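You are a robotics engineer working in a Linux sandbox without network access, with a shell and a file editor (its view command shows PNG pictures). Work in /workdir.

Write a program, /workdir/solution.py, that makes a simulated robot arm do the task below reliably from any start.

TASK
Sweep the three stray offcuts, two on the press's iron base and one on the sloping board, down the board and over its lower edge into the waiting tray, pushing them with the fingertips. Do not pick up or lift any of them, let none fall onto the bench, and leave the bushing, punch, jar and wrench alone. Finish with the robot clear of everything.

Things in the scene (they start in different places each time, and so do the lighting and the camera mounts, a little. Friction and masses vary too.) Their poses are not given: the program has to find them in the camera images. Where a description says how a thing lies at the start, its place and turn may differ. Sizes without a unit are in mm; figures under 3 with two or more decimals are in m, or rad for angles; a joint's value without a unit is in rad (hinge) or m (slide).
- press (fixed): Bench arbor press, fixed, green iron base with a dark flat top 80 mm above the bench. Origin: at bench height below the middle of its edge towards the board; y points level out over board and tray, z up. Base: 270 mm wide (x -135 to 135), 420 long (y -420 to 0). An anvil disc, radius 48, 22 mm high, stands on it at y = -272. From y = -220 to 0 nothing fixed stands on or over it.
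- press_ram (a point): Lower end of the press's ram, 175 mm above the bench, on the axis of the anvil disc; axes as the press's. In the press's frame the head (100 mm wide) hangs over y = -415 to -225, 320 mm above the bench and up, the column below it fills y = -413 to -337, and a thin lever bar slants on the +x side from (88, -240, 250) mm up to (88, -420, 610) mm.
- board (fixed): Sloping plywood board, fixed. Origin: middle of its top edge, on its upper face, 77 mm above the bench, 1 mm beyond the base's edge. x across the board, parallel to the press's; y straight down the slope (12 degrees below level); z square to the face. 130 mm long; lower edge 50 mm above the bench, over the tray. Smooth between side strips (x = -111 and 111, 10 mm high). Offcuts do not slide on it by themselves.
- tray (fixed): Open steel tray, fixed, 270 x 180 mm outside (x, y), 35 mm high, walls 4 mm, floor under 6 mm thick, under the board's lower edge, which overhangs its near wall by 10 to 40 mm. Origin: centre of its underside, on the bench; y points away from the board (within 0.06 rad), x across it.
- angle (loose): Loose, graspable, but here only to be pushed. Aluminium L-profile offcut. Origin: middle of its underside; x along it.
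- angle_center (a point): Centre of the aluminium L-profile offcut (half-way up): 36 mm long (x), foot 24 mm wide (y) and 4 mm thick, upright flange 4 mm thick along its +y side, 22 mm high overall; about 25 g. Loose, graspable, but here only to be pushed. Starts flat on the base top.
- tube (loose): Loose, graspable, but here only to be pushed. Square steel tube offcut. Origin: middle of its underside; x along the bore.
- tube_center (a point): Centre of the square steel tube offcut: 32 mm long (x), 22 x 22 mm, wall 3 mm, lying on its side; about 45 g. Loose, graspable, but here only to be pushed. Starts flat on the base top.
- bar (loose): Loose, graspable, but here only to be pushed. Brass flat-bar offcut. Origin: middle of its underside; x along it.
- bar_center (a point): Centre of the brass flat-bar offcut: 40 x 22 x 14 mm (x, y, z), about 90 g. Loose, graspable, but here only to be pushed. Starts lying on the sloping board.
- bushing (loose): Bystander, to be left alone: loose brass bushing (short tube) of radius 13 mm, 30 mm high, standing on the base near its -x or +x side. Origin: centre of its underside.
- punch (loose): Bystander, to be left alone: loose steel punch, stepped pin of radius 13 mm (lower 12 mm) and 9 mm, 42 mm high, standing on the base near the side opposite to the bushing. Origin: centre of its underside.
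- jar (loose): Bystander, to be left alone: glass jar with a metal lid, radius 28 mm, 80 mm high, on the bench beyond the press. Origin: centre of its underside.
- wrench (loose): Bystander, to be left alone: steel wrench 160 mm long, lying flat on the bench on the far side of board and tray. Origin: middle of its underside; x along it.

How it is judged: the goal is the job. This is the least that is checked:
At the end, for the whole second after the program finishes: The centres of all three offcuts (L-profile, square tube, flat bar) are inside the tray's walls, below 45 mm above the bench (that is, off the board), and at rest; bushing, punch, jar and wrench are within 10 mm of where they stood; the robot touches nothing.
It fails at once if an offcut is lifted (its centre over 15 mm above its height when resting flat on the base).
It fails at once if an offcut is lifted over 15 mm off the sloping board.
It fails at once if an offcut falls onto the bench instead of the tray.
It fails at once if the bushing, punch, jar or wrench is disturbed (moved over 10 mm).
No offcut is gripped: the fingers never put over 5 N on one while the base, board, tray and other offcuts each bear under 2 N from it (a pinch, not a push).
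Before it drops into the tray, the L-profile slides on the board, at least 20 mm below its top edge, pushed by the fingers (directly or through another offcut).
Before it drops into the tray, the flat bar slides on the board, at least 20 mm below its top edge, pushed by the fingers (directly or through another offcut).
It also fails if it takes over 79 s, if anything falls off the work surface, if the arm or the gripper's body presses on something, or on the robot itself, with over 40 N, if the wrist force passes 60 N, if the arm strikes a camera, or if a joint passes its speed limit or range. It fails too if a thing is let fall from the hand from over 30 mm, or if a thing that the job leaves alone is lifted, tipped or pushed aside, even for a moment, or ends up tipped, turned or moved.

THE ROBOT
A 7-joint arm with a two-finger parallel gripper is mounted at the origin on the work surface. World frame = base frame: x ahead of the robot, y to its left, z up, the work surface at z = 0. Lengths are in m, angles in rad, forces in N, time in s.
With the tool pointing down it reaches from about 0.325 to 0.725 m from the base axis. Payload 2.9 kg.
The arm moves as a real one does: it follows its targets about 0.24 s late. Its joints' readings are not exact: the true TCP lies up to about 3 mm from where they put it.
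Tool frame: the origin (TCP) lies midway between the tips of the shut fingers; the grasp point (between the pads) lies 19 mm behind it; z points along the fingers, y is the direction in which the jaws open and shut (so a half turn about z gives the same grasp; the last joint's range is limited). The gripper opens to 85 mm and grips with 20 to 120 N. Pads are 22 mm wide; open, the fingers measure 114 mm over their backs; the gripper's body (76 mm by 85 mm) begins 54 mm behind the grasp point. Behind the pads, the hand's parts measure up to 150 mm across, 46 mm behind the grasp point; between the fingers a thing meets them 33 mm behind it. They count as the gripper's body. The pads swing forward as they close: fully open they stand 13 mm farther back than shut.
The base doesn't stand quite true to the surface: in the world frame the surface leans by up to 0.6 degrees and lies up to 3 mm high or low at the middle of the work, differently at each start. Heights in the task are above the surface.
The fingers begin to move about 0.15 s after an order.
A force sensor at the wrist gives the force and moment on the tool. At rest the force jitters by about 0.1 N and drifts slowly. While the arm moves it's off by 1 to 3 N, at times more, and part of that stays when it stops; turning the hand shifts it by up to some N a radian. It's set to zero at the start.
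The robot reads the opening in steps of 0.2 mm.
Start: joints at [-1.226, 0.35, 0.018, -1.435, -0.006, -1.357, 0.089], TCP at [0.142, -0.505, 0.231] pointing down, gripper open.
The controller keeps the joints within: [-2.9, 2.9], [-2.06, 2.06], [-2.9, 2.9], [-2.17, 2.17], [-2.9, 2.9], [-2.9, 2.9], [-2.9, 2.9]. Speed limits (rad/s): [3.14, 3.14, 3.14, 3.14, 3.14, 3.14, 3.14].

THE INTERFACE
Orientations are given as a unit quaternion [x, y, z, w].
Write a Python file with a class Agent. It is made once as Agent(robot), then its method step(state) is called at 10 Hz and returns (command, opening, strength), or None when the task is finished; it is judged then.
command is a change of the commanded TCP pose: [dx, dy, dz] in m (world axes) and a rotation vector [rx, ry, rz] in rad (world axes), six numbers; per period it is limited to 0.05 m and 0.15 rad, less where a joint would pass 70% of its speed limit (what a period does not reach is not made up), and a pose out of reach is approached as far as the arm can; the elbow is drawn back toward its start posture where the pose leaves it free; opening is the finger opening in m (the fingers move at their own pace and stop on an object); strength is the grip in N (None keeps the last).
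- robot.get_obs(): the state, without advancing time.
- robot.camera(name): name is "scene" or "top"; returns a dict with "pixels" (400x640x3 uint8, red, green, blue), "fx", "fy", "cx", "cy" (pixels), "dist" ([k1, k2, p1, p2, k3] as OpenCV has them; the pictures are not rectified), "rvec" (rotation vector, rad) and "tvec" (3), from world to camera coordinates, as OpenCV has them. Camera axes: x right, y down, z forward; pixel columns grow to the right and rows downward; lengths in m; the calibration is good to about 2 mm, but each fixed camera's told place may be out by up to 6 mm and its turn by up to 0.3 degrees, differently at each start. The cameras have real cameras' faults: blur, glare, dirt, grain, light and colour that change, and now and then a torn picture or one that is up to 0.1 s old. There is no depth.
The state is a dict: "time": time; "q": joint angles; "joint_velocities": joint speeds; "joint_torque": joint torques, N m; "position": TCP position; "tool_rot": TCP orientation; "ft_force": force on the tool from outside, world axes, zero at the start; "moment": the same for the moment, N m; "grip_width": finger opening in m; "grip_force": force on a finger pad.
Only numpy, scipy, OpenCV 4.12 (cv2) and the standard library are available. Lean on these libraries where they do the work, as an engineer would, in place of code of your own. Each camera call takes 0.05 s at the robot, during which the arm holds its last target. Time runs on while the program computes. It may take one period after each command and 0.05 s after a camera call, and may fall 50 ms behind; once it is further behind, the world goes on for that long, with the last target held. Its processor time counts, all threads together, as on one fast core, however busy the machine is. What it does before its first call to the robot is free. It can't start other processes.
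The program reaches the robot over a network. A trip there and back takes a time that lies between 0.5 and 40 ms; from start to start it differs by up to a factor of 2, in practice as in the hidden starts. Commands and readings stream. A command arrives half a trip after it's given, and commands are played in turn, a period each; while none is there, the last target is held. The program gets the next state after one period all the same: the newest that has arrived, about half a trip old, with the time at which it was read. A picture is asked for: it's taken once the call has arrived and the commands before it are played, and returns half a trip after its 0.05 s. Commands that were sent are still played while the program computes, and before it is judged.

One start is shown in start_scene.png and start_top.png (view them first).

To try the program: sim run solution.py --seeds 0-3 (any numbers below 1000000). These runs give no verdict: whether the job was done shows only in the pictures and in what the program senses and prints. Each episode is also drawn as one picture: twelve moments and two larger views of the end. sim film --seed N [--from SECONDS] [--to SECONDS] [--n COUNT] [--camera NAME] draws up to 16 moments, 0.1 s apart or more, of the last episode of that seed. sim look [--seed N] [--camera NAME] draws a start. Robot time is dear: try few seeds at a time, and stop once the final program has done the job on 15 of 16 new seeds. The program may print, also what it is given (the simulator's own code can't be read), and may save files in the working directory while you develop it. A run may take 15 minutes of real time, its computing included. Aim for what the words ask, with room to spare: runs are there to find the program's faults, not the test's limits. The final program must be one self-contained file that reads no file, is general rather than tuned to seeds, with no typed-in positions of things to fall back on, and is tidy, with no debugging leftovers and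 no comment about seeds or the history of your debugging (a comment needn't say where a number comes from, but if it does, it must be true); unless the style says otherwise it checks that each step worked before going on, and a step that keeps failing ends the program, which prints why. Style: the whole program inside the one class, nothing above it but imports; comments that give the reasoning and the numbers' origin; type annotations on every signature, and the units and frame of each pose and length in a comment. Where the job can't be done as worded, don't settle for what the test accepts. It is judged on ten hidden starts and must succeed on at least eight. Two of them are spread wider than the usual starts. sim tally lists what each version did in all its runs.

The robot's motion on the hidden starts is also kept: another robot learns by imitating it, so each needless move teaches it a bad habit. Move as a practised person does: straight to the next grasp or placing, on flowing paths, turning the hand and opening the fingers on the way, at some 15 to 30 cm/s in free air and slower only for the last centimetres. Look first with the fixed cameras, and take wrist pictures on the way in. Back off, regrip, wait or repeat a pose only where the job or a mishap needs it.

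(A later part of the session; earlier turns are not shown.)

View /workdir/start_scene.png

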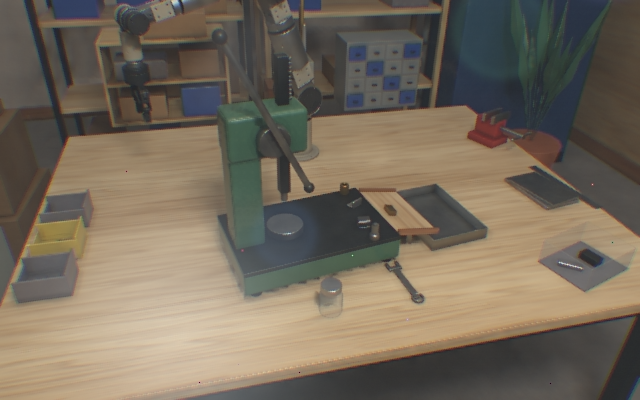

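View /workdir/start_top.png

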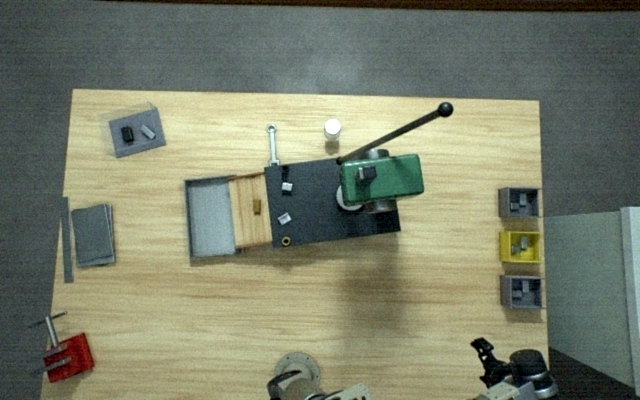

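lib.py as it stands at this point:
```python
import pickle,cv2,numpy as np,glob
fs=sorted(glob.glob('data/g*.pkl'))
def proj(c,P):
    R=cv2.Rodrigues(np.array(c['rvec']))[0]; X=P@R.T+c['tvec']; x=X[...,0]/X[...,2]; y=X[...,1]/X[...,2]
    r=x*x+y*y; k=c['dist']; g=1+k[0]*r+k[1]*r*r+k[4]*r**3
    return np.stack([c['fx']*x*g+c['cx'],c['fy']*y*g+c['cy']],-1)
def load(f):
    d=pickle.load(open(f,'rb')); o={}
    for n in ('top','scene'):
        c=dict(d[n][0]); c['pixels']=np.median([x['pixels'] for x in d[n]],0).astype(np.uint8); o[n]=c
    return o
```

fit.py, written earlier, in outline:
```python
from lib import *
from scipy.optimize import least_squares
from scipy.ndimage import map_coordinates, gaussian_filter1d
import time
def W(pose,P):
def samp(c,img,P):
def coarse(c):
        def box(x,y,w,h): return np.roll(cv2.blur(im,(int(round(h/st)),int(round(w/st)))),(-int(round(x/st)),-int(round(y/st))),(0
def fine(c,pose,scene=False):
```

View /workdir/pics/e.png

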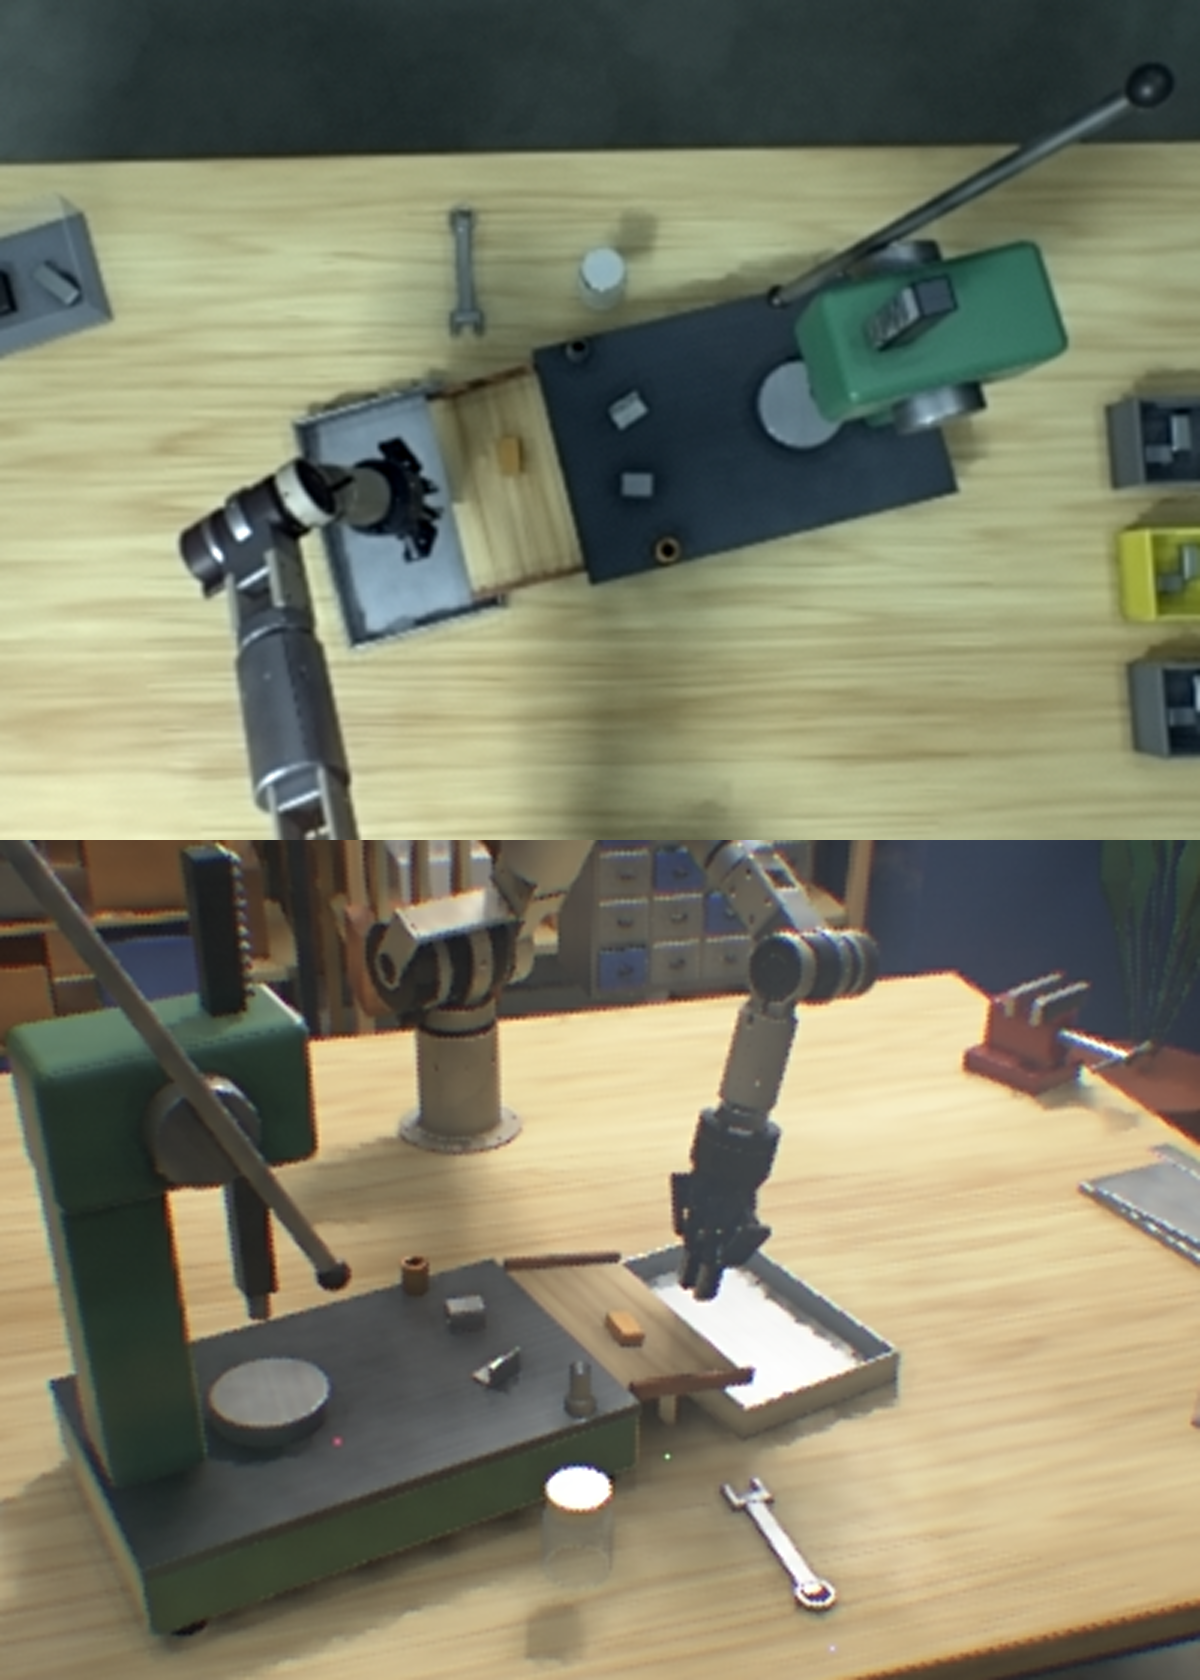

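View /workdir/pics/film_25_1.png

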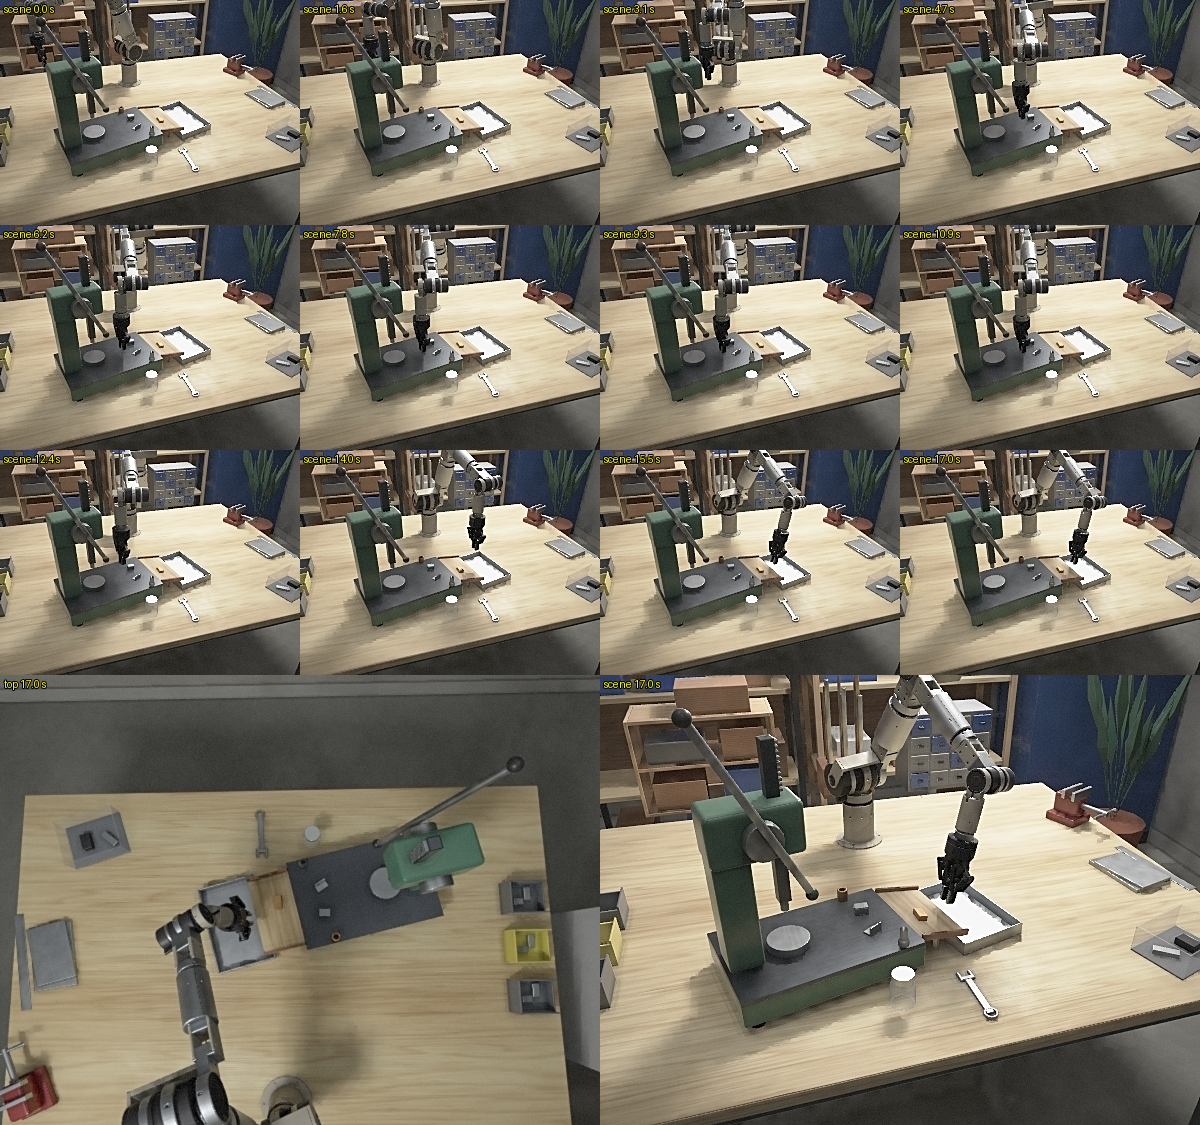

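```bash
cd /workdir; cat > push2d.py <<'E'
import numpy as np
rng=np.random.default_rng(0)
def run(L,Wd,com,gap,err,lam,mu=.8,th=8,N=720,drift=0,rho=.8):
    a=np.linspace(0,2*np.pi,N,endpoint=False)+.003
    C=np.array([[1,1],[1,-1],[-1,-1],[-1,1]])*[L/2,Wd/2]
    R=lambda a:np.stack([np.stack([np.cos(a),-np.sin(a)],-1),np.stack([np.sin(a),np.cos(a)],-1)],-2)
    cw=np.einsum('nij,kj->nki',R(a),C); rear=cw[np.arange(N),cw[...,1].argmin(1),0]
    px=lam*rear*np.abs(np.sin(2*a))+err*np.where(np.arange(N)%2,1,-1)
    co=np.array([0,com]); p=R(a)@co; r2=(rho*np.hypot(L,Wd)/2)**2; hs=np.array([L/2,Wd/2])
    for y in np.arange(-26,150,.4):
        dx=drift*.4*(y>15); px=px+dx; v=np.array([dx,.4]); p0=p.copy(); a0=a.copy()
        con=[]; Rm=R(a); ctr=p-Rm@co
        for s in(-1,1):
            pc=np.stack([px+s*(gap+th)/2,px*0+y-11],-1); ph=np.array([th/2,11])
            for k in range(4):
                w=ctr+Rm@C[k]; d=w-pc; pen=ph-abs(d); ax=pen.argmin(1); n=np.eye(2)[ax]*np.sign(d); con.append((w-p,n,pen.min(1)))
            for k in([1,1],[-1,1]):
                w=pc+ph*k; d=np.einsum('nji,nj->ni',Rm,w-ctr); pen=hs-abs(d); ax=pen.argmin(1); n=-np.einsum('nij,nj->ni',Rm,np.eye(2)[ax]*np.sign(d)); con.append((w-p,n,pen.min(1)))
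        con=[c for c in con if (c[2]>0).any()]
        dp=np.zeros((N,2)); da=np.zeros(N); ln=np.zeros((len(con),N)); lt=ln.copy()
        for it in range(8):
            for i,(r,n,pen) in enumerate(con):
                act=pen>0; t=np.stack([-n[:,1],n[:,0]],-1)
                cn=r[:,0]*n[:,1]-r[:,1]*n[:,0]; ct=r[:,0]*t[:,1]-r[:,1]*t[:,0]
                new=np.maximum(0,ln[i]+(pen-(dp*n).sum(1)-da*cn)/(1+cn*cn/r2))*act; d=new-ln[i]; ln[i]=new; dp+=n*d[:,None]; da+=d*cn/r2
                new=np.clip(lt[i]+(t@v-(dp*t).sum(1)-da*ct)/(1+ct*ct/r2),-mu*ln[i],mu*ln[i]); d=new-lt[i]; lt[i]=new; dp+=t*d[:,None]; da+=d*ct/r2
        p=p+dp; a=a+da
    return (p[:,1]>y).mean()
if __name__=='__main__':
  from multiprocessing import Pool
  def f(k):
    nm,dims,gap,lam=k
    return k,[round(run(*dims,gap,e,lam,N=180),2) for e in(0,3,6,9,12)]
  K=[(nm,d,g,l) for nm,d in(('L',(36,24,4.3)),('tube',(32,22,0)),('bar',(40,22,0))) for g in(14,18,20) for l in(0,.4)]
  with Pool(4) as P:
    for r in P.map(f,K): print(r)
E
time python3 push2d.py
cat > kin.py <<'E'
import pickle,numpy as np
from scipy.optimize import least_squares
from scipy.spatial.transform import Rotation as Rot
L=pickle.load(open('logs/e1.pkl','rb'))
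c=np.array([l[1] for l in L]); m=np.array([l[0]['position'] for l in L]); q=np.array([l[0]['q'] for l in L])
idx=[k for k in range(12,len(L)) if not 80<k<116]
A=np.array([[c[k-j,a]-c[k-10,a] for j in range(1,10)]+list(np.eye(3)[a]) for k in idx for a in range(3)]); b=np.array([m[k,a]-c[k-10,a] for k in idx for a in range(3)])
h=np.linalg.lstsq(A,b,rcond=None)[0]; print(h.round(4),np.std(A@h-b))
def mod(x):
    y=c.copy(); z=c.copy()
    for k in range(1,len(c)): z[k]=z[k-1]+x[0]*(c[k-1]-z[k-1]); y[k]=y[k-1]+x[1]*(z[k]-y[k-1])
    return (y+x[2:]-m)[idx].ravel()
r=least_squares(mod,[.6,.5,0,0,0]); print(r.x,r.fun.std())
def fk(x,q,sg):
    R=Rot.identity(); p=np.array([0,0,x[0]])
    R=Rot.from_euler('ZYZ',[q[0],q[1],q[2]]); p=p+R.apply([0,0,x[1]])
    R=R*Rot.from_euler('YZ',[-q[3],q[4]]); p=p+R.apply([0,0,x[2]])
    R=R*Rot.from_euler('Y',sg*q[5]); return p+R.apply([0,0,x[3]])
for sg in(1,-1):
    r=least_squares(lambda x:np.ravel([fk(x,a,sg)-b for a,b in zip(q,m)]),[.3,.4,.4,.35]); print(r.x,r.fun.std())
print(q[[25,50,-1]].round(2))
E
python3 kin.py
```

```text
(('L', (36, 24, 4.3), 14, 0), [np.float64(1.0), np.float64(1.0), np.float64(0.92), np.float64(0.8), np.float64(0.57)])
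(('L', (36, 24, 4.3), 14, 0.4), [np.float64(1.0), np.float64(1.0), np.float64(0.87), np.float64(0.69), np.float64(0.59)])
(('L', (36, 24, 4.3), 18, 0), [np.float64(1.0), np.float64(1.0), np.float64(1.0), np.float64(0.89), np.float64(0.78)])
(('L', (36, 24, 4.3), 18, 0.4), [np.float64(1.0), np.float64(1.0), np.float64(0.97), np.float64(0.81), np.float64(0.64)])
(('L', (36, 24, 4.3), 20, 0), [np.float64(1.0), np.float64(1.0), np.float64(1.0), np.float64(0.92), np.float64(0.8)])
(('L', (36, 24, 4.3), 20, 0.4), [np.float64(1.0), np.float64(1.0), np.float64(1.0), np.float64(0.87), np.float64(0.69)])
(('tube', (32, 22, 0), 14, 0), [np.float64(1.0), np.float64(1.0), np.float64(1.0), np.float64(0.83), np.float64(0.66)])
(('tube', (32, 22, 0), 14, 0.4), [np.float64(1.0), np.float64(1.0), np.float64(0.96), np.float64(0.7), np.float64(0.59)])
(('tube', (32, 22, 0), 18, 0), [np.float64(1.0), np.float64(1.0), np.float64(1.0), np.float64(1.0), np.float64(0.76)])
(('tube', (32, 22, 0), 18, 0.4), [np.float64(1.0), np.float64(1.0), np.float64(1.0), np.float64(0.9), np.float64(0.66)])
(('tube', (32, 22, 0), 20, 0), [np.float64(1.0), np.float64(1.0), np.float64(1.0), np.float64(1.0), np.float64(0.83)])
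(('tube', (32, 22, 0), 20, 0.4), [np.float64(1.0), np.float64(1.0), np.float64(1.0), np.float64(0.96), np.float64(0.7)])
(('bar', (40, 22, 0), 14, 0), [np.float64(1.0), np.float64(1.0), np.float64(1.0), np.float64(0.93), np.float64(0.67)])
(('bar', (40, 22, 0), 14, 0.4), [np.float64(1.0), np.float64(1.0), np.float64(0.92), np.float64(0.73), np.float64(0.6)])
(('bar', (40, 22, 0), 18, 0), [np.float64(1.0), np.float64(1.0), np.float64(1.0), np.float64(1.0), np.float64(0.82)])
(('bar', (40, 22, 0), 18, 0.4), [np.float64(1.0), np.float64(1.0), np.float64(1.0), np.float64(0.88), np.float64(0.67)])
(('bar', (40, 22, 0), 20, 0), [np.float64(1.0), np.float64(1.0), np.float64(1.0), np.float64(1.0), np.float64(0.93)])
(('bar', (40, 22, 0), 20, 0.4), [np.float64(1.0), np.float64(1.0), np.float64(1.0), np.float64(0.92), np.float64(0.73)])
[-0.0187  0.2688  0.2846  0.3208  0.1639  0.0027 -0.0926  0.0493  0.0809
 -0.0009 -0.003   0.006 ] 0.0015141780512446278
[ 0.45950606  0.45949036 -0.00076009 -0.00279678  0.00618198] 0.0026058445120154435
[-0.02192379  0.53216886  0.45907513 -0.17591059] 0.02261711783984678
[0.63688568 0.46816648 0.37025205 0.76685687] 0.017718483845381206
[[-0.55  0.04  0.17 -1.83 -0.02 -1.27  0.97]
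 [-0.3   0.67  0.17 -1.29 -0.13 -1.2   1.23]
 [ 0.4   0.59 -0.03 -1.58 -0.24 -1.02  1.85]]

real	1m32.907s
user	4m40.936s
sys	0m0.081s
```

```bash
cd /workdir; cat > solution.py <<'E'
from collections import deque
from typing import Any, Generator, Iterator

import cv2
import numpy as np
from scipy import ndimage
from scipy.optimize import least_squares
from scipy.spatial.transform import Rotation


class Agent:
    """Sweeps the offcuts into the tray, one stroke each, the lowest first.

    The fingers stand a little apart across the stroke, so that an offcut rests
    against both of them, or noses into the gap, and cannot slew off. The hand
    keeps one orientation, square to the board. A stroke is: set the fingertips
    down behind an offcut, skim over base and board, swing up over the tray.
    From there the top camera sees all of base and board, which both checks
    the stroke and gives the next target.

    Lengths are in m, angles in rad, forces in N, times in s. Points are in the
    press frame (x across, y towards the tray, z up from the bench) unless
    marked "world". Paths are those of the "lip", the middle of the fingertips'
    leading edge.
    """

    # Scene and hand, from the task's description.
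    BASE_TOP = 0.080
    BASE_HALF_WIDTH = 0.135
    BOARD_TOP = 0.077
    SLOPE = np.radians(12.0)
    BOARD_END = 0.001 + 0.130 * np.cos(SLOPE)  # y of the lower edge
    PAD_WIDTH = 0.022
    PERIOD = 0.1

    # Radius of the arm's mounting flange, measured in top pictures.
    FLANGE_RADIUS = 0.077

    GAP = 0.018  # finger opening: 4 mm less than the narrowest offcut
    GRIP = 20.0  # the weakest setting; nothing is ever gripped
    SKIM = 0.0008  # lip over the surface: well below the L-profile's 4 mm foot
    RUN_UP = 0.010  # room behind an offcut when landing: camera plus TCP error
    CARRY = 0.120  # lip height between strokes: 18 mm over the offcuts
    LANE_LIMIT = 0.064

    FREE_SPEED = 0.28  # m/s
    PUSH_SPEED = 0.10  # m/s: slow enough that offcuts do not run ahead
    TOUCH_SPEED = 0.014  # m/s
    ACCELERATION = 0.6  # m/s^2
    TOUCH_FORCE = 2.0  # the reading jitters by tenths of a newton at touch speed
    STOP_FORCE = 35.0  # well short of the wrist's 60 N
    STIFFNESS = 5000.0  # N/m, measured by pressing the fingertips on the base
    # Share of each of the last five commands, newest first, in the TCP's reading:
    # rounded from a fit to a recorded move. Its mean delay is the arm's lag.
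    LAG = np.array([0.0, 0.26, 0.29, 0.29, 0.16])

    MAX_STROKES = 7  # three offcuts and four second tries
    LAST_START = 68.0  # a stroke with its approach takes under 9 s of the 79 s
    CELL = 0.002  # grid of the rectified pictures; a pixel covers about 3.3 mm

    def __init__(self, robot: Any) -> None:
        self.robot = robot
        self.state: dict = {}
        self.script = self.run()
        self.origin = np.zeros(3)  # of the press frame, world
        self.turn = Rotation.identity()  # press frame to world
        self.camera_shift = np.zeros(3)  # where the top camera sees the world's origin
        self.target = np.zeros(3)  # commanded TCP, world
        self.target_rot = Rotation.identity()  # commanded tool orientation, world
        self.sent: deque = deque(maxlen=len(self.LAG))  # recent targets, newest first
        self.bias = np.zeros(3)  # TCP reading minus target once settled, world
        self.lip = np.zeros(3)  # where the lip was last sent
        self.rise = 0.0  # height of the felt surface over the nominal one
        self.felt = False  # whether self.rise has been measured yet
        self.force_zero = np.zeros(3)  # wrist reading in free air, world
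        self.drops: list[float] = []  # x at which offcuts went over the edge

    def step(self, state: dict) -> tuple[np.ndarray, float, float] | None:
        self.state = state
        try:
            command = next(self.script, None)
        except RuntimeError as reason:
            print(f"Stopped: {reason}")
            return None
        return None if command is None else (command, self.GAP, self.GRIP)

    # ------------------------------------------------------------------ the job

    def run(self) -> Iterator[np.ndarray]:
        """The whole job, as a stream of commands."""
        offcuts = self.survey()
        self.target = np.array(self.state["position"])
        self.target_rot = Rotation.from_quat(self.state["tool_rot"])
        self.sent.extend([self.target] * len(self.LAG))
        self.lip = self.measured_lip()

        for stroke in range(self.MAX_STROKES):
            if self.state["time"] > self.LAST_START:
                break
            start = self.choose_start(offcuts)
            yield from self.approach(start, first=stroke == 0)
            if (yield from self.touch_down()):
                yield from self.sweep()
            else:
                yield from self.back_off()
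            before, offcuts = len(offcuts), self.find_offcuts(self.look())
            if not offcuts:
                print("Done: base and board are clear.")
                return
            if len(offcuts) >= before:
                print(f"Stroke {stroke + 1} cleared nothing; {len(offcuts)} still to sweep.")
        raise RuntimeError(f"{len(offcuts)} offcut(s) left, and out of tries or time")

    def survey(self) -> list[np.ndarray]:
        """Fix the press frame and return the three offcuts' outlines."""
        for _ in range(4):
            view = self.look()
            self.camera_shift = self.find_flange(view)
            if self.find_press(view):
                offcuts = self.find_offcuts(view)
                if len(offcuts) == 3:
                    return offcuts
        raise RuntimeError("the press and three offcuts could not be made out")

    def choose_start(self, offcuts: list[np.ndarray]) -> np.ndarray:
        """Landing point (x, y) of the lip for the next stroke.

        The lowest offcut goes first, which leaves the others a clear run,
        unless another lies where the fingers would have to land.
        """
        options = []
        for cells in offcuts:
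            lane = np.clip(cells[:, 0].mean(), -0.085, 0.085)
            if cells[:, 1].min() < 0.0:
                lane = np.clip(lane, -self.LANE_LIMIT, self.LANE_LIMIT)
            start = np.array([lane, cells[:, 1].min() - self.RUN_UP])
            # The fingers' footprint (each is 14.5 mm thick), plus 5 mm all round.
            middle = start - [0.0, self.PAD_WIDTH / 2]
            half = np.array([self.GAP / 2 + 0.0145, self.PAD_WIDTH / 2]) + 0.005
            blocked = any((np.abs(other - middle) < half).all(axis=1).any()
                          for other in offcuts if other is not cells)
            options.append((blocked, -cells[:, 1].mean(), start))
        return min(options, key=lambda option: option[:2])[2]

    def approach(self, start: np.ndarray, first: bool) -> Iterator[np.ndarray]:
        """Fly to just above the landing point (x, y), coming down along the fingers."""
        # The surface's height is known to about 7 mm before a touch, 3 mm after one.
        hover = 0.004 if self.felt else 0.009
        goal = np.array([*start, self.floor(start[1]) + self.rise + hover])
        axis = np.array([0.0, np.sin(self.SLOPE), np.cos(self.SLOPE)])
        above = goal + axis * (self.CARRY + 0.015 - goal[2])
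        corners = [self.lip, *(self.way_round_press(above) if first else []), above, goal]
        path = self.round_corners(corners, [0.15] * (len(corners) - 3) + [0.035])
        left = np.linalg.norm(path - goal, axis=1)
        points = self.pace(path, np.minimum(self.FREE_SPEED, 0.02 + 4.0 * left),
                           end_speed=self.TOUCH_SPEED)
        initial = self.target_rot
        swing = (self.tool_rotation() * initial.inv()).as_rotvec()
        for i, point in enumerate(points):
            share = self.ease((i + 1) / (0.7 * len(points)))
            self.learn_bias()
            yield self.move(point, Rotation.from_rotvec(swing * share) * initial)

    def way_round_press(self, above: np.ndarray) -> list[np.ndarray]:
        """The corner, if one is needed, that takes the first flight past the press's head."""
        # Head: x within 50 mm, y up to -225 mm. Hand and wrist reach about 80 mm from the
        # tool's axis; 70 mm more covers the hub on the head's side and the rounding.
        corner = np.array([-0.200, -0.150])
        share = (corner[1] - self.lip[1]) / (above[1] - self.lip[1])
        straight = self.lip + np.clip(share, 0.0, 1.0) * (above - self.lip)
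        # There the tips are still 60 mm over the punch, the taller bystander on the base.
        return [np.array([min(straight[0], corner[0]), straight[1], max(straight[2], 0.185)])]

    def touch_down(self) -> Generator[np.ndarray, None, bool]:
        """Lower the fingertips until they touch; False if they meet something too high."""
        expected = self.floor(self.lip[1]) + self.rise
        readings = deque([self.state["ft_force"]], maxlen=4)
        while self.lip[2] > expected - 0.018:
            self.learn_bias()
            yield self.move(self.lip - [0.0, 0.0, self.TOUCH_SPEED * self.PERIOD])
            self.force_zero = np.median(readings, axis=0)
            readings.append(self.state["ft_force"])
            if self.force()[2] > self.TOUCH_FORCE:
                height = self.measured_lip()[2]
                # The lowest offcut is 14 mm high.
                if height > expected + 0.010:
                    print("The fingertips came down on something; looking again.")
                    return False
                self.rise, self.felt = height - self.floor(self.lip[1]), True
                return True
        raise RuntimeError("no surface under the fingertips where the camera put it")

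    def sweep(self) -> Iterator[np.ndarray]:
        """Skim from the landing point to beyond the board's edge and swing up."""
        x, y = self.lip[:2]
        ys = np.arange(y, self.BOARD_END + 0.006, 0.001)
        veer_from = max(y + 0.030, 0.0)  # once the offcut is seated and past the others
        drop = self.choose_drop(x, self.BOARD_END - veer_from)
        xs = np.interp(ys, [min(veer_from, self.BOARD_END), self.BOARD_END], [x, drop])
        skim = np.column_stack([xs, ys, self.floor(ys) + self.rise + self.SKIM])
        path = np.vstack([skim, self.swing_up(skim[-1])[1:]])
        speeds = np.where(np.arange(len(path)) < len(skim), self.PUSH_SPEED, self.FREE_SPEED)
        relief = 0.0  # extra height that keeps the tips from scraping
        for point in self.pace(path, speeds):
            force = self.force()
            if np.linalg.norm(force) > self.STOP_FORCE:
                print("The stroke met a jam; lifting off.")
                yield from self.back_off()
                return
            # The reading is off by up to 3 N in motion. A third of the excess is given
            # way to each period, as the arm answers about three periods late.
            relief = 0.9 * relief + max(force[2] - 4.0, 0.0) / self.STIFFNESS / 3
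            yield self.move(point + [0.0, 0.0, relief])
        self.drops.append(drop)

    def choose_drop(self, x: float, run: float) -> float:
        """The x at which to cross the lower edge, so that offcuts do not pile up.

        Veering by 1 in 5 over the run (m) keeps an offcut seated; 45 mm, their
        greatest length, is all the spacing that is needed.
        """
        choices = x + np.linspace(-0.2, 0.2, 21) * max(run, 0.0)
        spacing = np.full(len(choices), 0.045)
        for earlier in self.drops:
            spacing = np.minimum(spacing, np.abs(choices - earlier))
        outside = np.maximum(np.abs(choices) - self.LANE_LIMIT, 0.0)
        return float(choices[np.argmax(spacing - 0.3 * np.abs(choices - x) - 2.0 * outside)])

    def swing_up(self, lip: np.ndarray) -> np.ndarray:
        """Follow-through from the lip point at the board's edge up to carrying height."""
        ahead = lip + [0.0, 0.026, 0.0]  # the pads' heels are then past the edge too
        return self.round_corners([lip, ahead, np.array([*ahead[:2], self.CARRY])], [0.020])

    def back_off(self) -> Iterator[np.ndarray]:
        """After a mishap, lift off and move over the tray, out of the camera's way."""
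        here = self.measured_lip()
        height = self.CARRY + 0.015
        corners = [here, np.array([*here[:2], height]),
                   np.array([here[0], self.BOARD_END + 0.035, height])]
        path = self.round_corners(corners, [0.015])
        for point in self.pace(path, np.full(len(path), self.FREE_SPEED)):
            yield self.move(point)

    # ------------------------------------------------------------------- motion

    def floor(self, y: Any) -> Any:
        """Lowest nominal height of the lip at y (a number or an array).

        The fingertips' ends lie parallel to the board, so they rest on the base's
        edge until their heels are past it; only then can they take the 3 mm step
        down. That is put off by 4 mm for the camera's error and spread over 15 mm.
        """
        past = self.PAD_WIDTH + 0.004
        top = np.interp(y, [past, past + 0.015], [self.BASE_TOP, self.BOARD_TOP])
        return top - np.maximum(y, 0.0) * np.tan(self.SLOPE)

    def tool_rotation(self) -> Rotation:
        """World orientation: fingers square to the board, jaws along the press's x."""
        # Of the two such orientations, the one nearer the start (tool y along -x).
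        down = Rotation.from_matrix([[0, -1, 0], [-1, 0, 0], [0, 0, -1]])
        return self.turn * Rotation.from_euler("x", -self.SLOPE) * down

    def lip_offset(self) -> np.ndarray:
        """From the TCP to the lip: half a pad's width down the slope."""
        return self.PAD_WIDTH / 2 * np.array([0.0, np.cos(self.SLOPE), -np.sin(self.SLOPE)])

    def measured_lip(self) -> np.ndarray:
        return self.turn.inv().apply(self.state["position"] - self.origin) + self.lip_offset()

    def force(self) -> np.ndarray:
        """Contact force on the tool, world axes."""
        return self.state["ft_force"] - self.force_zero

    def move(self, lip: np.ndarray, rotation: Rotation | None = None) -> np.ndarray:
        """The command that sends the lip to a point, and the tool to a world orientation."""
        rotation = self.target_rot if rotation is None else rotation
        target = self.origin + self.turn.apply(lip - self.lip_offset()) - self.bias
        command = np.r_[target - self.target, (rotation * self.target_rot.inv()).as_rotvec()]
        self.lip, self.target, self.target_rot = lip, target, rotation
        self.sent.appendleft(target)
        return command

    def learn_bias(self) -> None:
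        """In free air, track the few mm by which the arm settles beside its target."""
        sent = np.array(self.sent)
        error = self.state["position"] - self.LAG @ sent - self.bias
        # Along an axis of fast motion the error is mostly timing, so it counts for little.
        speed = np.abs(sent[1] - sent[-1]) / (self.PERIOD * (len(sent) - 2))
        self.bias += 0.35 * error / (1.0 + (speed / 0.04) ** 2)

    @staticmethod
    def ease(share: float) -> float:
        """A smooth step from 0 to 1."""
        share = min(share, 1.0)
        return share * share * (3.0 - 2.0 * share)

    @staticmethod
    def round_corners(corners: list[np.ndarray], reaches: list[float]) -> np.ndarray:
        """Points 1 mm apart on a polyline, each corner cut by a parabola of given reach."""
        u = np.linspace(0.0, 1.0, 30)[:, None]
        points = [corners[0]]
        for corner, after, reach in zip(corners[1:], corners[2:], reaches):
            a, b = (corner + (p - corner) * min(most, reach / (np.linalg.norm(p - corner) + 1e-9))
                    for p, most in ((points[-1], 0.95), (after, 0.7)))
            points.extend((1 - u) ** 2 * a + 2 * u * (1 - u) * corner + u ** 2 * b)
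        line = np.array([*points, corners[-1]])
        along = np.r_[0.0, np.cumsum(np.linalg.norm(np.diff(line, axis=0), axis=1))]
        marks = np.linspace(0.0, along[-1], int(along[-1] / 0.001) + 2)
        return np.column_stack([np.interp(marks, along, axis) for axis in line.T])

    def pace(self, path: np.ndarray, limits: np.ndarray, end_speed: float = 0.0) -> np.ndarray:
        """One point per period along a path, from rest, within each point's speed limit."""
        steps = np.linalg.norm(np.diff(path, axis=0), axis=1)
        gain = 2.0 * self.ACCELERATION * np.r_[0.0, np.cumsum(steps)]  # of speed squared
        squared = np.r_[0.0, limits[1:-1], end_speed] ** 2
        squared = np.minimum.accumulate(squared - gain) + gain
        squared = np.minimum.accumulate((squared + gain)[::-1])[::-1] - gain
        speeds = np.sqrt(np.maximum(squared, 0.0))
        times = np.r_[0.0, np.cumsum(2.0 * steps / (speeds[1:] + speeds[:-1]))]
        ticks = np.linspace(0.0, times[-1], int(np.ceil(times[-1] / self.PERIOD)) + 1)[1:]
        return np.column_stack([np.interp(ticks, times, axis) for axis in path.T])

    # ------------------------------------------------------------------- vision

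    def look(self) -> dict:
        """A top picture: the median of three, which drops grain and a torn frame."""
        views = [self.robot.camera("top") for _ in range(3)]
        a, b, c = (view["pixels"] for view in views)
        median = np.maximum(np.minimum(a, b), np.minimum(np.maximum(a, b), c))
        return {**views[-1], "pixels": median.astype(np.float32)}

    @staticmethod
    def sample(view: dict, points: np.ndarray) -> np.ndarray:
        """Colours (red, green, blue) at a rows x columns x 3 array of world points."""
        matrix = np.array([[view["fx"], 0, view["cx"]], [0, view["fy"], view["cy"]], [0, 0, 1]])
        uv, _ = cv2.projectPoints(points.reshape(-1, 3), np.asarray(view["rvec"]),
                                  np.asarray(view["tvec"]), matrix, np.asarray(view["dist"]))
        uv = uv.reshape(*points.shape[:2], 2).astype(np.float32)
        return cv2.remap(view["pixels"], uv, None, cv2.INTER_LINEAR,
                         borderMode=cv2.BORDER_REPLICATE)

    @staticmethod
    def place(pose: np.ndarray, points: np.ndarray) -> np.ndarray:
        """World points for points (... x 3) of a frame at the world pose (x, y, yaw)."""
        return points @ Rotation.from_euler("z", pose[2]).as_matrix().T + [pose[0], pose[1], 0.0]

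    @staticmethod
    def edge_offsets(profiles: np.ndarray, offsets: np.ndarray) -> np.ndarray:
        """For each row of profiles, taken at offsets 1 mm apart, where it rises fastest."""
        slope = ndimage.gaussian_filter1d(profiles, 1.5, axis=1, order=1)
        weight = np.maximum(slope - 0.5 * slope.max(axis=1, keepdims=True), 0.0) + 1e-9
        return weight @ offsets / weight.sum(axis=1)

    @staticmethod
    def warmth(colours: np.ndarray) -> np.ndarray:
        """Yellowness, little changed by shade: high on brass, less on wood, nil on steel."""
        return np.log((colours[..., :2].mean(axis=-1) + 10.0) / (colours[..., 2] + 10.0))

    def find_flange(self, view: dict) -> np.ndarray:
        """Where the camera sees the arm's flange, which stands at the world's origin.

        Most of the camera's place and tilt error is a plain shift of the picture,
        so this is how far off it sees everything else. Zero if the rim is unclear.
        """
        turns = np.radians(np.arange(-85.0, 61.0, 5.0))  # the part the arm does not hide
        rays = np.column_stack([np.cos(turns), np.sin(turns), 0.0 * turns])
        offsets = np.arange(-0.016, 0.0161, 0.001)
        points = rays[:, None] * (self.FLANGE_RADIUS + offsets)[None, :, None]
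        rim = self.edge_offsets(self.warmth(self.sample(view, points)), offsets)
        fit = least_squares(lambda shift: rays[:, :2] @ shift - rim, np.zeros(2),
                            loss="cauchy", f_scale=0.001)
        return np.r_[fit.x, 0.0] if np.median(np.abs(fit.fun)) < 0.0012 else np.zeros(3)

    def guess_press(self, view: dict) -> np.ndarray:
        """Rough world pose (x, y, yaw) of the press: a dark patch with three bright sides."""
        cell, size = 0.005, 201
        grid = (np.indices((size, size)).transpose(1, 2, 0) - size // 2) * cell
        middle = np.array([0.525, 0.0])  # of the arm's reach straight ahead
        plane = np.dstack([grid + middle, np.full((size, size), self.BASE_TOP)])
        light = np.log(self.sample(view, plane)[..., 0] + 10.0)
        best, pose = -1.0, np.zeros(3)
        for yaw in np.arange(-0.8, 0.81, 0.04):
            matrix = cv2.getRotationMatrix2D((size // 2, size // 2), -np.degrees(yaw), 1.0)
            turned = cv2.warpAffine(light, matrix, (size, size), borderMode=cv2.BORDER_REPLICATE)
            # Bands 35 mm wide and 200 mm long on either side of each edge, in cells.
            front, side = cv2.blur(turned, (7, 41)), cv2.blur(turned, (39, 7))
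            ahead = np.roll(front, -4, axis=1) - np.roll(front, 4, axis=1)
            across = np.roll(side, -4, axis=0) - np.roll(side, 4, axis=0)
            steps = [ahead, np.roll(across, (-27, 20), (0, 1)), -np.roll(across, (27, 20), (0, 1))]
            score = np.prod(np.maximum(steps, 0.0), axis=0)
            score[np.linalg.norm(grid, axis=2) > 0.3] = 0.0
            if score.max() > best:
                best = score.max()
                spot = grid[np.unravel_index(score.argmax(), score.shape)]
                pose = np.r_[self.place(np.r_[middle, yaw], np.r_[spot, 0.0])[:2], yaw]
        return pose

    def find_press(self, view: dict) -> bool:
        """Set the press frame from the base top's front and side edges; False if unclear."""
        edges = [([x, 0.0, self.BASE_TOP], [0, 1, 0]) for x in np.arange(-0.1, 0.101, 0.008)]
        edges += [([side * self.BASE_HALF_WIDTH, y, self.BASE_TOP], [side, 0, 0])
                  for side in (-1, 1) for y in np.arange(-0.22, -0.009, 0.008)]
        points, normals = np.array(edges).transpose(1, 0, 2)
        offsets = np.arange(-0.014, 0.0141, 0.001)
        pose = self.guess_press(view)
        for _ in range(2):
            across = self.place(pose, points[:, None] + normals[:, None] * offsets[None, :, None])
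            found = self.edge_offsets(self.sample(view, across)[..., 0], offsets)
            seen = self.place(pose, points + normals * found[:, None])
            outward = self.place(pose * [0, 0, 1], normals)
            fit = least_squares(lambda p: ((seen - self.place(p, points)) * outward).sum(axis=1),
                                pose, loss="cauchy", f_scale=0.001)
            pose = fit.x
        self.origin = np.r_[pose[:2], 0.0] - self.camera_shift
        self.turn = Rotation.from_euler("z", pose[2])
        return bool(np.median(np.abs(fit.fun)) < 0.002)

    def rectify(self, view: dict, half_width: float, ys: np.ndarray,
                zs: np.ndarray) -> tuple[np.ndarray, np.ndarray]:
        """Cell positions (x, y) and colours of a strip along y at the heights zs."""
        xs = np.arange(-half_width, half_width + self.CELL / 2, self.CELL)
        points = np.stack(np.broadcast_arrays(xs[:, None], ys, zs), axis=-1)
        world = points @ self.turn.as_matrix().T + self.origin + self.camera_shift
        return points[..., :2], self.sample(view, world)

    def find_offcuts(self, view: dict) -> list[np.ndarray]:
        """Each offcut on base or board, as the (x, y) of the cells that it covers."""
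        # The base, inside the bystanders: offcuts are brighter than the dark iron.
        ys = np.arange(-0.200, -0.003, self.CELL)
        cells, colours = self.rectify(view, 0.096, ys, np.array(self.BASE_TOP + 0.016))
        offcuts = self.blobs(cells, self.contrast(colours.mean(axis=-1)), 14.0)
        # The board, inside its strips: brass is yellower than the wood, the others greyer.
        ys = np.arange(0.006, self.BOARD_END - 0.003, self.CELL)
        zs = self.BOARD_TOP - ys * np.tan(self.SLOPE) + 0.012
        cells, colours = self.rectify(view, 0.100, ys, zs)
        tint = self.contrast(self.warmth(colours))
        return offcuts + self.blobs(cells, tint, 0.1) + self.blobs(cells, -tint, 0.1)

    @staticmethod
    def contrast(image: np.ndarray) -> np.ndarray:
        """An image less its median over 78 mm, in which an offcut is a small minority."""
        coarse = ndimage.median_filter(cv2.blur(image, (3, 3))[::3, ::3], 13, mode="mirror")
        return image - cv2.resize(coarse, image.shape[::-1])

    def blobs(self, cells: np.ndarray, signal: np.ndarray, least: float) -> list[np.ndarray]:
        """Patches of an offcut's size in which the signal averages more than `least`."""
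        strength = cv2.medianBlur(cv2.blur(signal, (7, 7)), 5)
        smooth = cv2.GaussianBlur(signal, (0, 0), 0.8)
        found = []
        while strength.max() > least:
            peak = np.unravel_index(strength.argmax(), strength.shape)
            near = np.linalg.norm(cells - cells[peak], axis=-1) < 0.036
            labels, _ = ndimage.label((smooth > 0.45 * strength[peak]) & near)
            sizes = np.bincount(labels.ravel(), minlength=2)[1:]
            patch = ndimage.binary_fill_holes(labels == sizes.argmax() + 1)
            # Offcuts cover 480 (the tube on end) to 880 mm^2.
            if 300e-6 < patch.sum() * self.CELL ** 2 < 1600e-6:
                found.append(cells[patch])
            patch[peak] = True
            taken = ndimage.binary_dilation(patch, iterations=5)
            strength[taken], smooth[taken] = 0.0, 0.0
        return found
E
cat > tv.py <<'E'
from lib import *
import solution,time,sys
from fit import fine
class R:
    def __init__(s,d): s.d=d; s.i=0
    def camera(s,n): s.i+=1; return s.d[n][s.i%5]
class A(solution.Agent):
    def blobs(s,cells,sig,least):
        r=super().blobs(cells,sig,least); st=cv2.medianBlur(cv2.blur(sig,(7,7)),5); m=np.zeros(st.shape,bool); pk=[]
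        for b in r:
            d=np.linalg.norm(cells-b.mean(0),axis=-1)<.036; m|=d; pk.append(st[d].max())
        s.info.append(' '.join('%.3g'%p for p in pk)+' /%.2g'%st[~m].max()); return r
T=[];D=[]
for f in fs:
    d=pickle.load(open(f,'rb')); a=A(R(d)); a.info=[]; t=time.process_time()
    v=a.look(); a.camera_shift=a.find_flange(v); ok=a.find_press(v); t1=time.process_time(); o=a.find_offcuts(v); t2=time.process_time()
    p=np.r_[(a.origin+a.camera_shift)[:2],a.turn.as_rotvec()[2]]; p2,_=fine(load(f)['scene'],p,True); D.append(np.r_[p[:2]-p2[:2],a.camera_shift[:2]])
    print(f[-6:-4],ok,len(o),p.round(2),(a.camera_shift[:2]*1e3).round(1),[(int(c[:,0].mean()*1e3),int(c[:,1].mean()*1e3),len(c)*4) for c in o],a.info,'%.2f %.2f'%(t1-t,t2-t1))
    a.CELL=.001; ys=np.arange(-.15,.14,.001); cells,im=a.rectify(v,.14,ys,np.where(ys>0,.089-.2126*ys,.096))
    im=(255*(im[:,:,::-1]/255)**.7).astype(np.uint8).copy()
    for c in o:
        q=((c-cells[0,0])*1e3)[:,::-1]; cv2.polylines(im,[cv2.convexHull(q.round().astype(np.int32))],True,(0,0,255)); cv2.circle(im,tuple(int(x) for x in q.mean(0).round()),1,(255,0,0),-1)
    T.append(im)
D=np.array(D)*1e3; print(D.mean(0),D.std(0),(D[:,:2]-D[:,2:]).std(0))
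while len(T)%6: T.append(T[0]*0)
for j in range(0,len(T),24): cv2.imwrite(f'pics/r{j}.png',np.vstack([np.hstack(T[i:i+6]) for i in range(j,min(j+24,len(T)),6)]))
E
python3 tv.py
```

View /workdir/pics/r0.png

```text
00 True 4 [ 0.6  -0.07 -0.21] [2.4 3.1] [(-54, -69, 760), (46, -36, 1028), (-15, 54, 1032), (-18, 86, 360)] ['72.5 54.3 /3.7', '0.382 0.254 /0.032', ' /0.09'] 0.10 0.02
01 True 4 [ 0.61 -0.05  0.04] [-1.3 -2.4] [(-41, -67, 832), (60, -77, 756), (-51, 79, 1040), (-69, 120, 544)] ['114 103 /3.9', '0.452 /0.021', '0.106 /0.093'] 0.09 0.02
02 True 3 [ 0.62 -0.03 -0.06] [-0.6  5.6] [(-30, -91, 1028), (41, -47, 744), (-30, 37, 1208)] ['112 82.7 /14', '0.141 /0.032', ' /0.063'] 0.09 0.02
03 True 5 [ 0.58 -0.03  0.22] [-10.    7.7] [(38, -85, 820), (-41, -75, 672), (24, 47, 1140), (32, 119, 788), (-39, 120, 540)] ['96.2 86.4 /2.8', '0.29 /0.038', '0.137 0.11 /0.13'] 0.09 0.02
04 True 7 [ 0.46  0.06 -0.06] [-7.5 -3.3] [(-31, -94, 716), (51, -91, 948), (13, 41, 984), (-82, 120, 360), (-38, 120, 308), (20, 120, 572), (76, 119, 388)] ['129 95.4 /5.2', '0.54 /0.058', '0.177 0.169 0.123 0.118 /0.049'] 0.14 0.02
05 True 5 [0.5  0.08 0.07] [-2.6 -1.8] [(53, -72, 988), (-56, -71, 716), (12, 68, 1144), (83, 120, 308), (-83, 120, 356)] ['92.7 90.4 /7.5', '0.528 /0.064', '0.105 0.1 /0.098'] 0.11 0.02
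06 True 4 [0.61 0.01 0.06] [-9.9  3.8] [(-57, -55, 848), (46, -39, 712), (20, 51, 1128), (70, 120, 564)] ['85.7 64.5 /5.1', '0.492 /0.031', '0.118 /0.1'] 0.11 0.02
07 True 3 [ 0.52 -0.04 -0.11] [-1.9  3.7] [(51, -70, 904), (-52, -69, 704), (3, 49, 1468)] ['116 85.1 /4.4', '0.271 /0.019', ' /0.086'] 0.11 0.02
08 True 5 [0.55 0.08 0.14] [-4.  -0.9] [(37, -81, 780), (-52, -84, 964), (41, 43, 1312), (-83, 120, 308), (26, 11, 836)] ['106 86.6 /3.4', '0.531 /0.063', '0.11 0.101 /0.096'] 0.12 0.02
09 True 3 [ 0.61 -0.    0.14] [1.2 5.2] [(52, -74, 732), (-58, -94, 968), (-23, 60, 432)] ['144 131 /5.3', '0.28 /0.051', ' /0.073'] 0.09 0.02
10 True 6 [ 0.49 -0.02 -0.23] [0. 0.] [(-43, -55, 708), (49, -55, 848), (-89, -169, 860), (-90, -100, 640), (47, 45, 1056), (83, 119, 364)] ['85.2 83.3 17.4 14.2 /7.7', '0.115 /0.014', '0.1 /0.092'] 0.09 0.02
11 True 4 [ 0.47  0.01 -0.02] [-6.4  1.2] [(40, -51, 880), (-26, -46, 660), (39, 35, 1280), (-17, 120, 592)] ['103 97.8 /6', '0.31 /0.075', '0.108 /0.11'] 0.08 0.02
12 True 5 [ 0.6   0.04 -0.16] [-2.4  4.3] [(41, -67, 728), (-41, -88, 972), (16, 78, 996), (3, 120, 684), (-66, 120, 500)] ['99.5 90.7 /3.7', '0.449 /0.053', '0.132 0.122 /0.1'] 0.08 0.02
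13 True 5 [ 0.64  0.01 -0.12] [-0.1  6.7] [(-31, -89, 720), (38, -62, 776), (-29, 73, 1400), (0, 119, 688), (-83, 120, 312)] ['90.8 88.4 /4.2', '0.342 /0.035', '0.123 0.109 /0.11'] 0.08 0.02
14 True 3 [0.5  0.06 0.19] [-5.8  3.3] [(43, -82, 884), (-57, -56, 680), (-5, 79, 1356)] ['103 93.1 /8.7', '0.322 /0.032', ' /0.13'] 0.09 0.02
15 True 4 [0.55 0.04 0.06] [-4.9  1.9] [(54, -40, 852), (-39, -75, 688), (48, 59, 1484), (-75, 120, 432)] ['132 121 /7.4', '0.358 /0.031', '0.127 /0.16'] 0.10 0.02
16 True 6 [ 0.61  0.01 -0.08] [-8.6 -4.3] [(-35, -86, 752), (57, -55, 868), (43, 51, 1532), (80, 8, 320), (62, 121, 532), (-37, 120, 648)] ['85.8 78.9 /5.9', '0.48 /0.08', '0.132 0.118 0.111 /0.1'] 0.09 0.02
17 True 3 [ 0.59 -0.03 -0.21] [-10.8   6.7] [(55, -68, 724), (-29, -62, 864), (27, 57, 1388)] ['106 104 /5', '0.334 /0.029', ' /0.1'] 0.09 0.02
18 True 4 [ 0.48 -0.02 -0.21] [-3.1  2.4] [(25, -50, 880), (-35, -41, 664), (-35, 67, 1084), (-74, 49, 944)] ['118 109 /11', '0.402 /0.06', '0.104 /0.083'] 0.12 0.02
19 True 5 [ 0.56  0.03 -0.22] [1.3 3.5] [(-44, -71, 896), (47, -68, 700), (-44, 39, 1124), (32, 10, 796), (-77, 119, 496)] ['64.7 63.2 /10', '0.605 /0.046', '0.107 0.105 /0.099'] 0.12 0.02
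20 True 3 [0.58 0.03 0.01] [-5.8 -4.7] [(52, -47, 756), (-52, -77, 928), (-3, 66, 1080)] ['127 85.5 /6.5', '0.383 /0.037', ' /0.097'] 0.11 0.02
21 True 6 [0.63 0.07 0.04] [-3.7  6.8] [(59, -94, 652), (-33, -93, 752), (32, 59, 1000), (40, 119, 784), (-22, 119, 372), (-69, 119, 372)] ['105 75.1 /7.5', '0.535 /0.051', '0.208 0.186 0.149 /0.19'] 0.12 0.02
22 True 5 [0.6  0.02 0.07] [-5.9  0.8] [(52, -68, 916), (-56, -66, 676), (-91, -16, 364), (-17, 41, 980), (83, 120, 308)] ['81.1 70.6 14 /7.4', '0.491 /0.039', '0.146 /0.12'] 0.15 0.02
23 True 5 [ 0.63  0.06 -0.2 ] [-3.3  0.5] [(38, -65, 828), (-46, -92, 688), (-51, 68, 1316), (-31, 121, 560), (32, 121, 316)] ['93.7 87.7 /6', '0.563 /0.043', '0.141 0.132 /0.13'] 0.11 0.02
[-3.05493051  0.75263206 -3.90090672  2.07125316] [8.86491022 5.42425942 3.66666811 3.54396148] [8.87016532 4.33137856]
```

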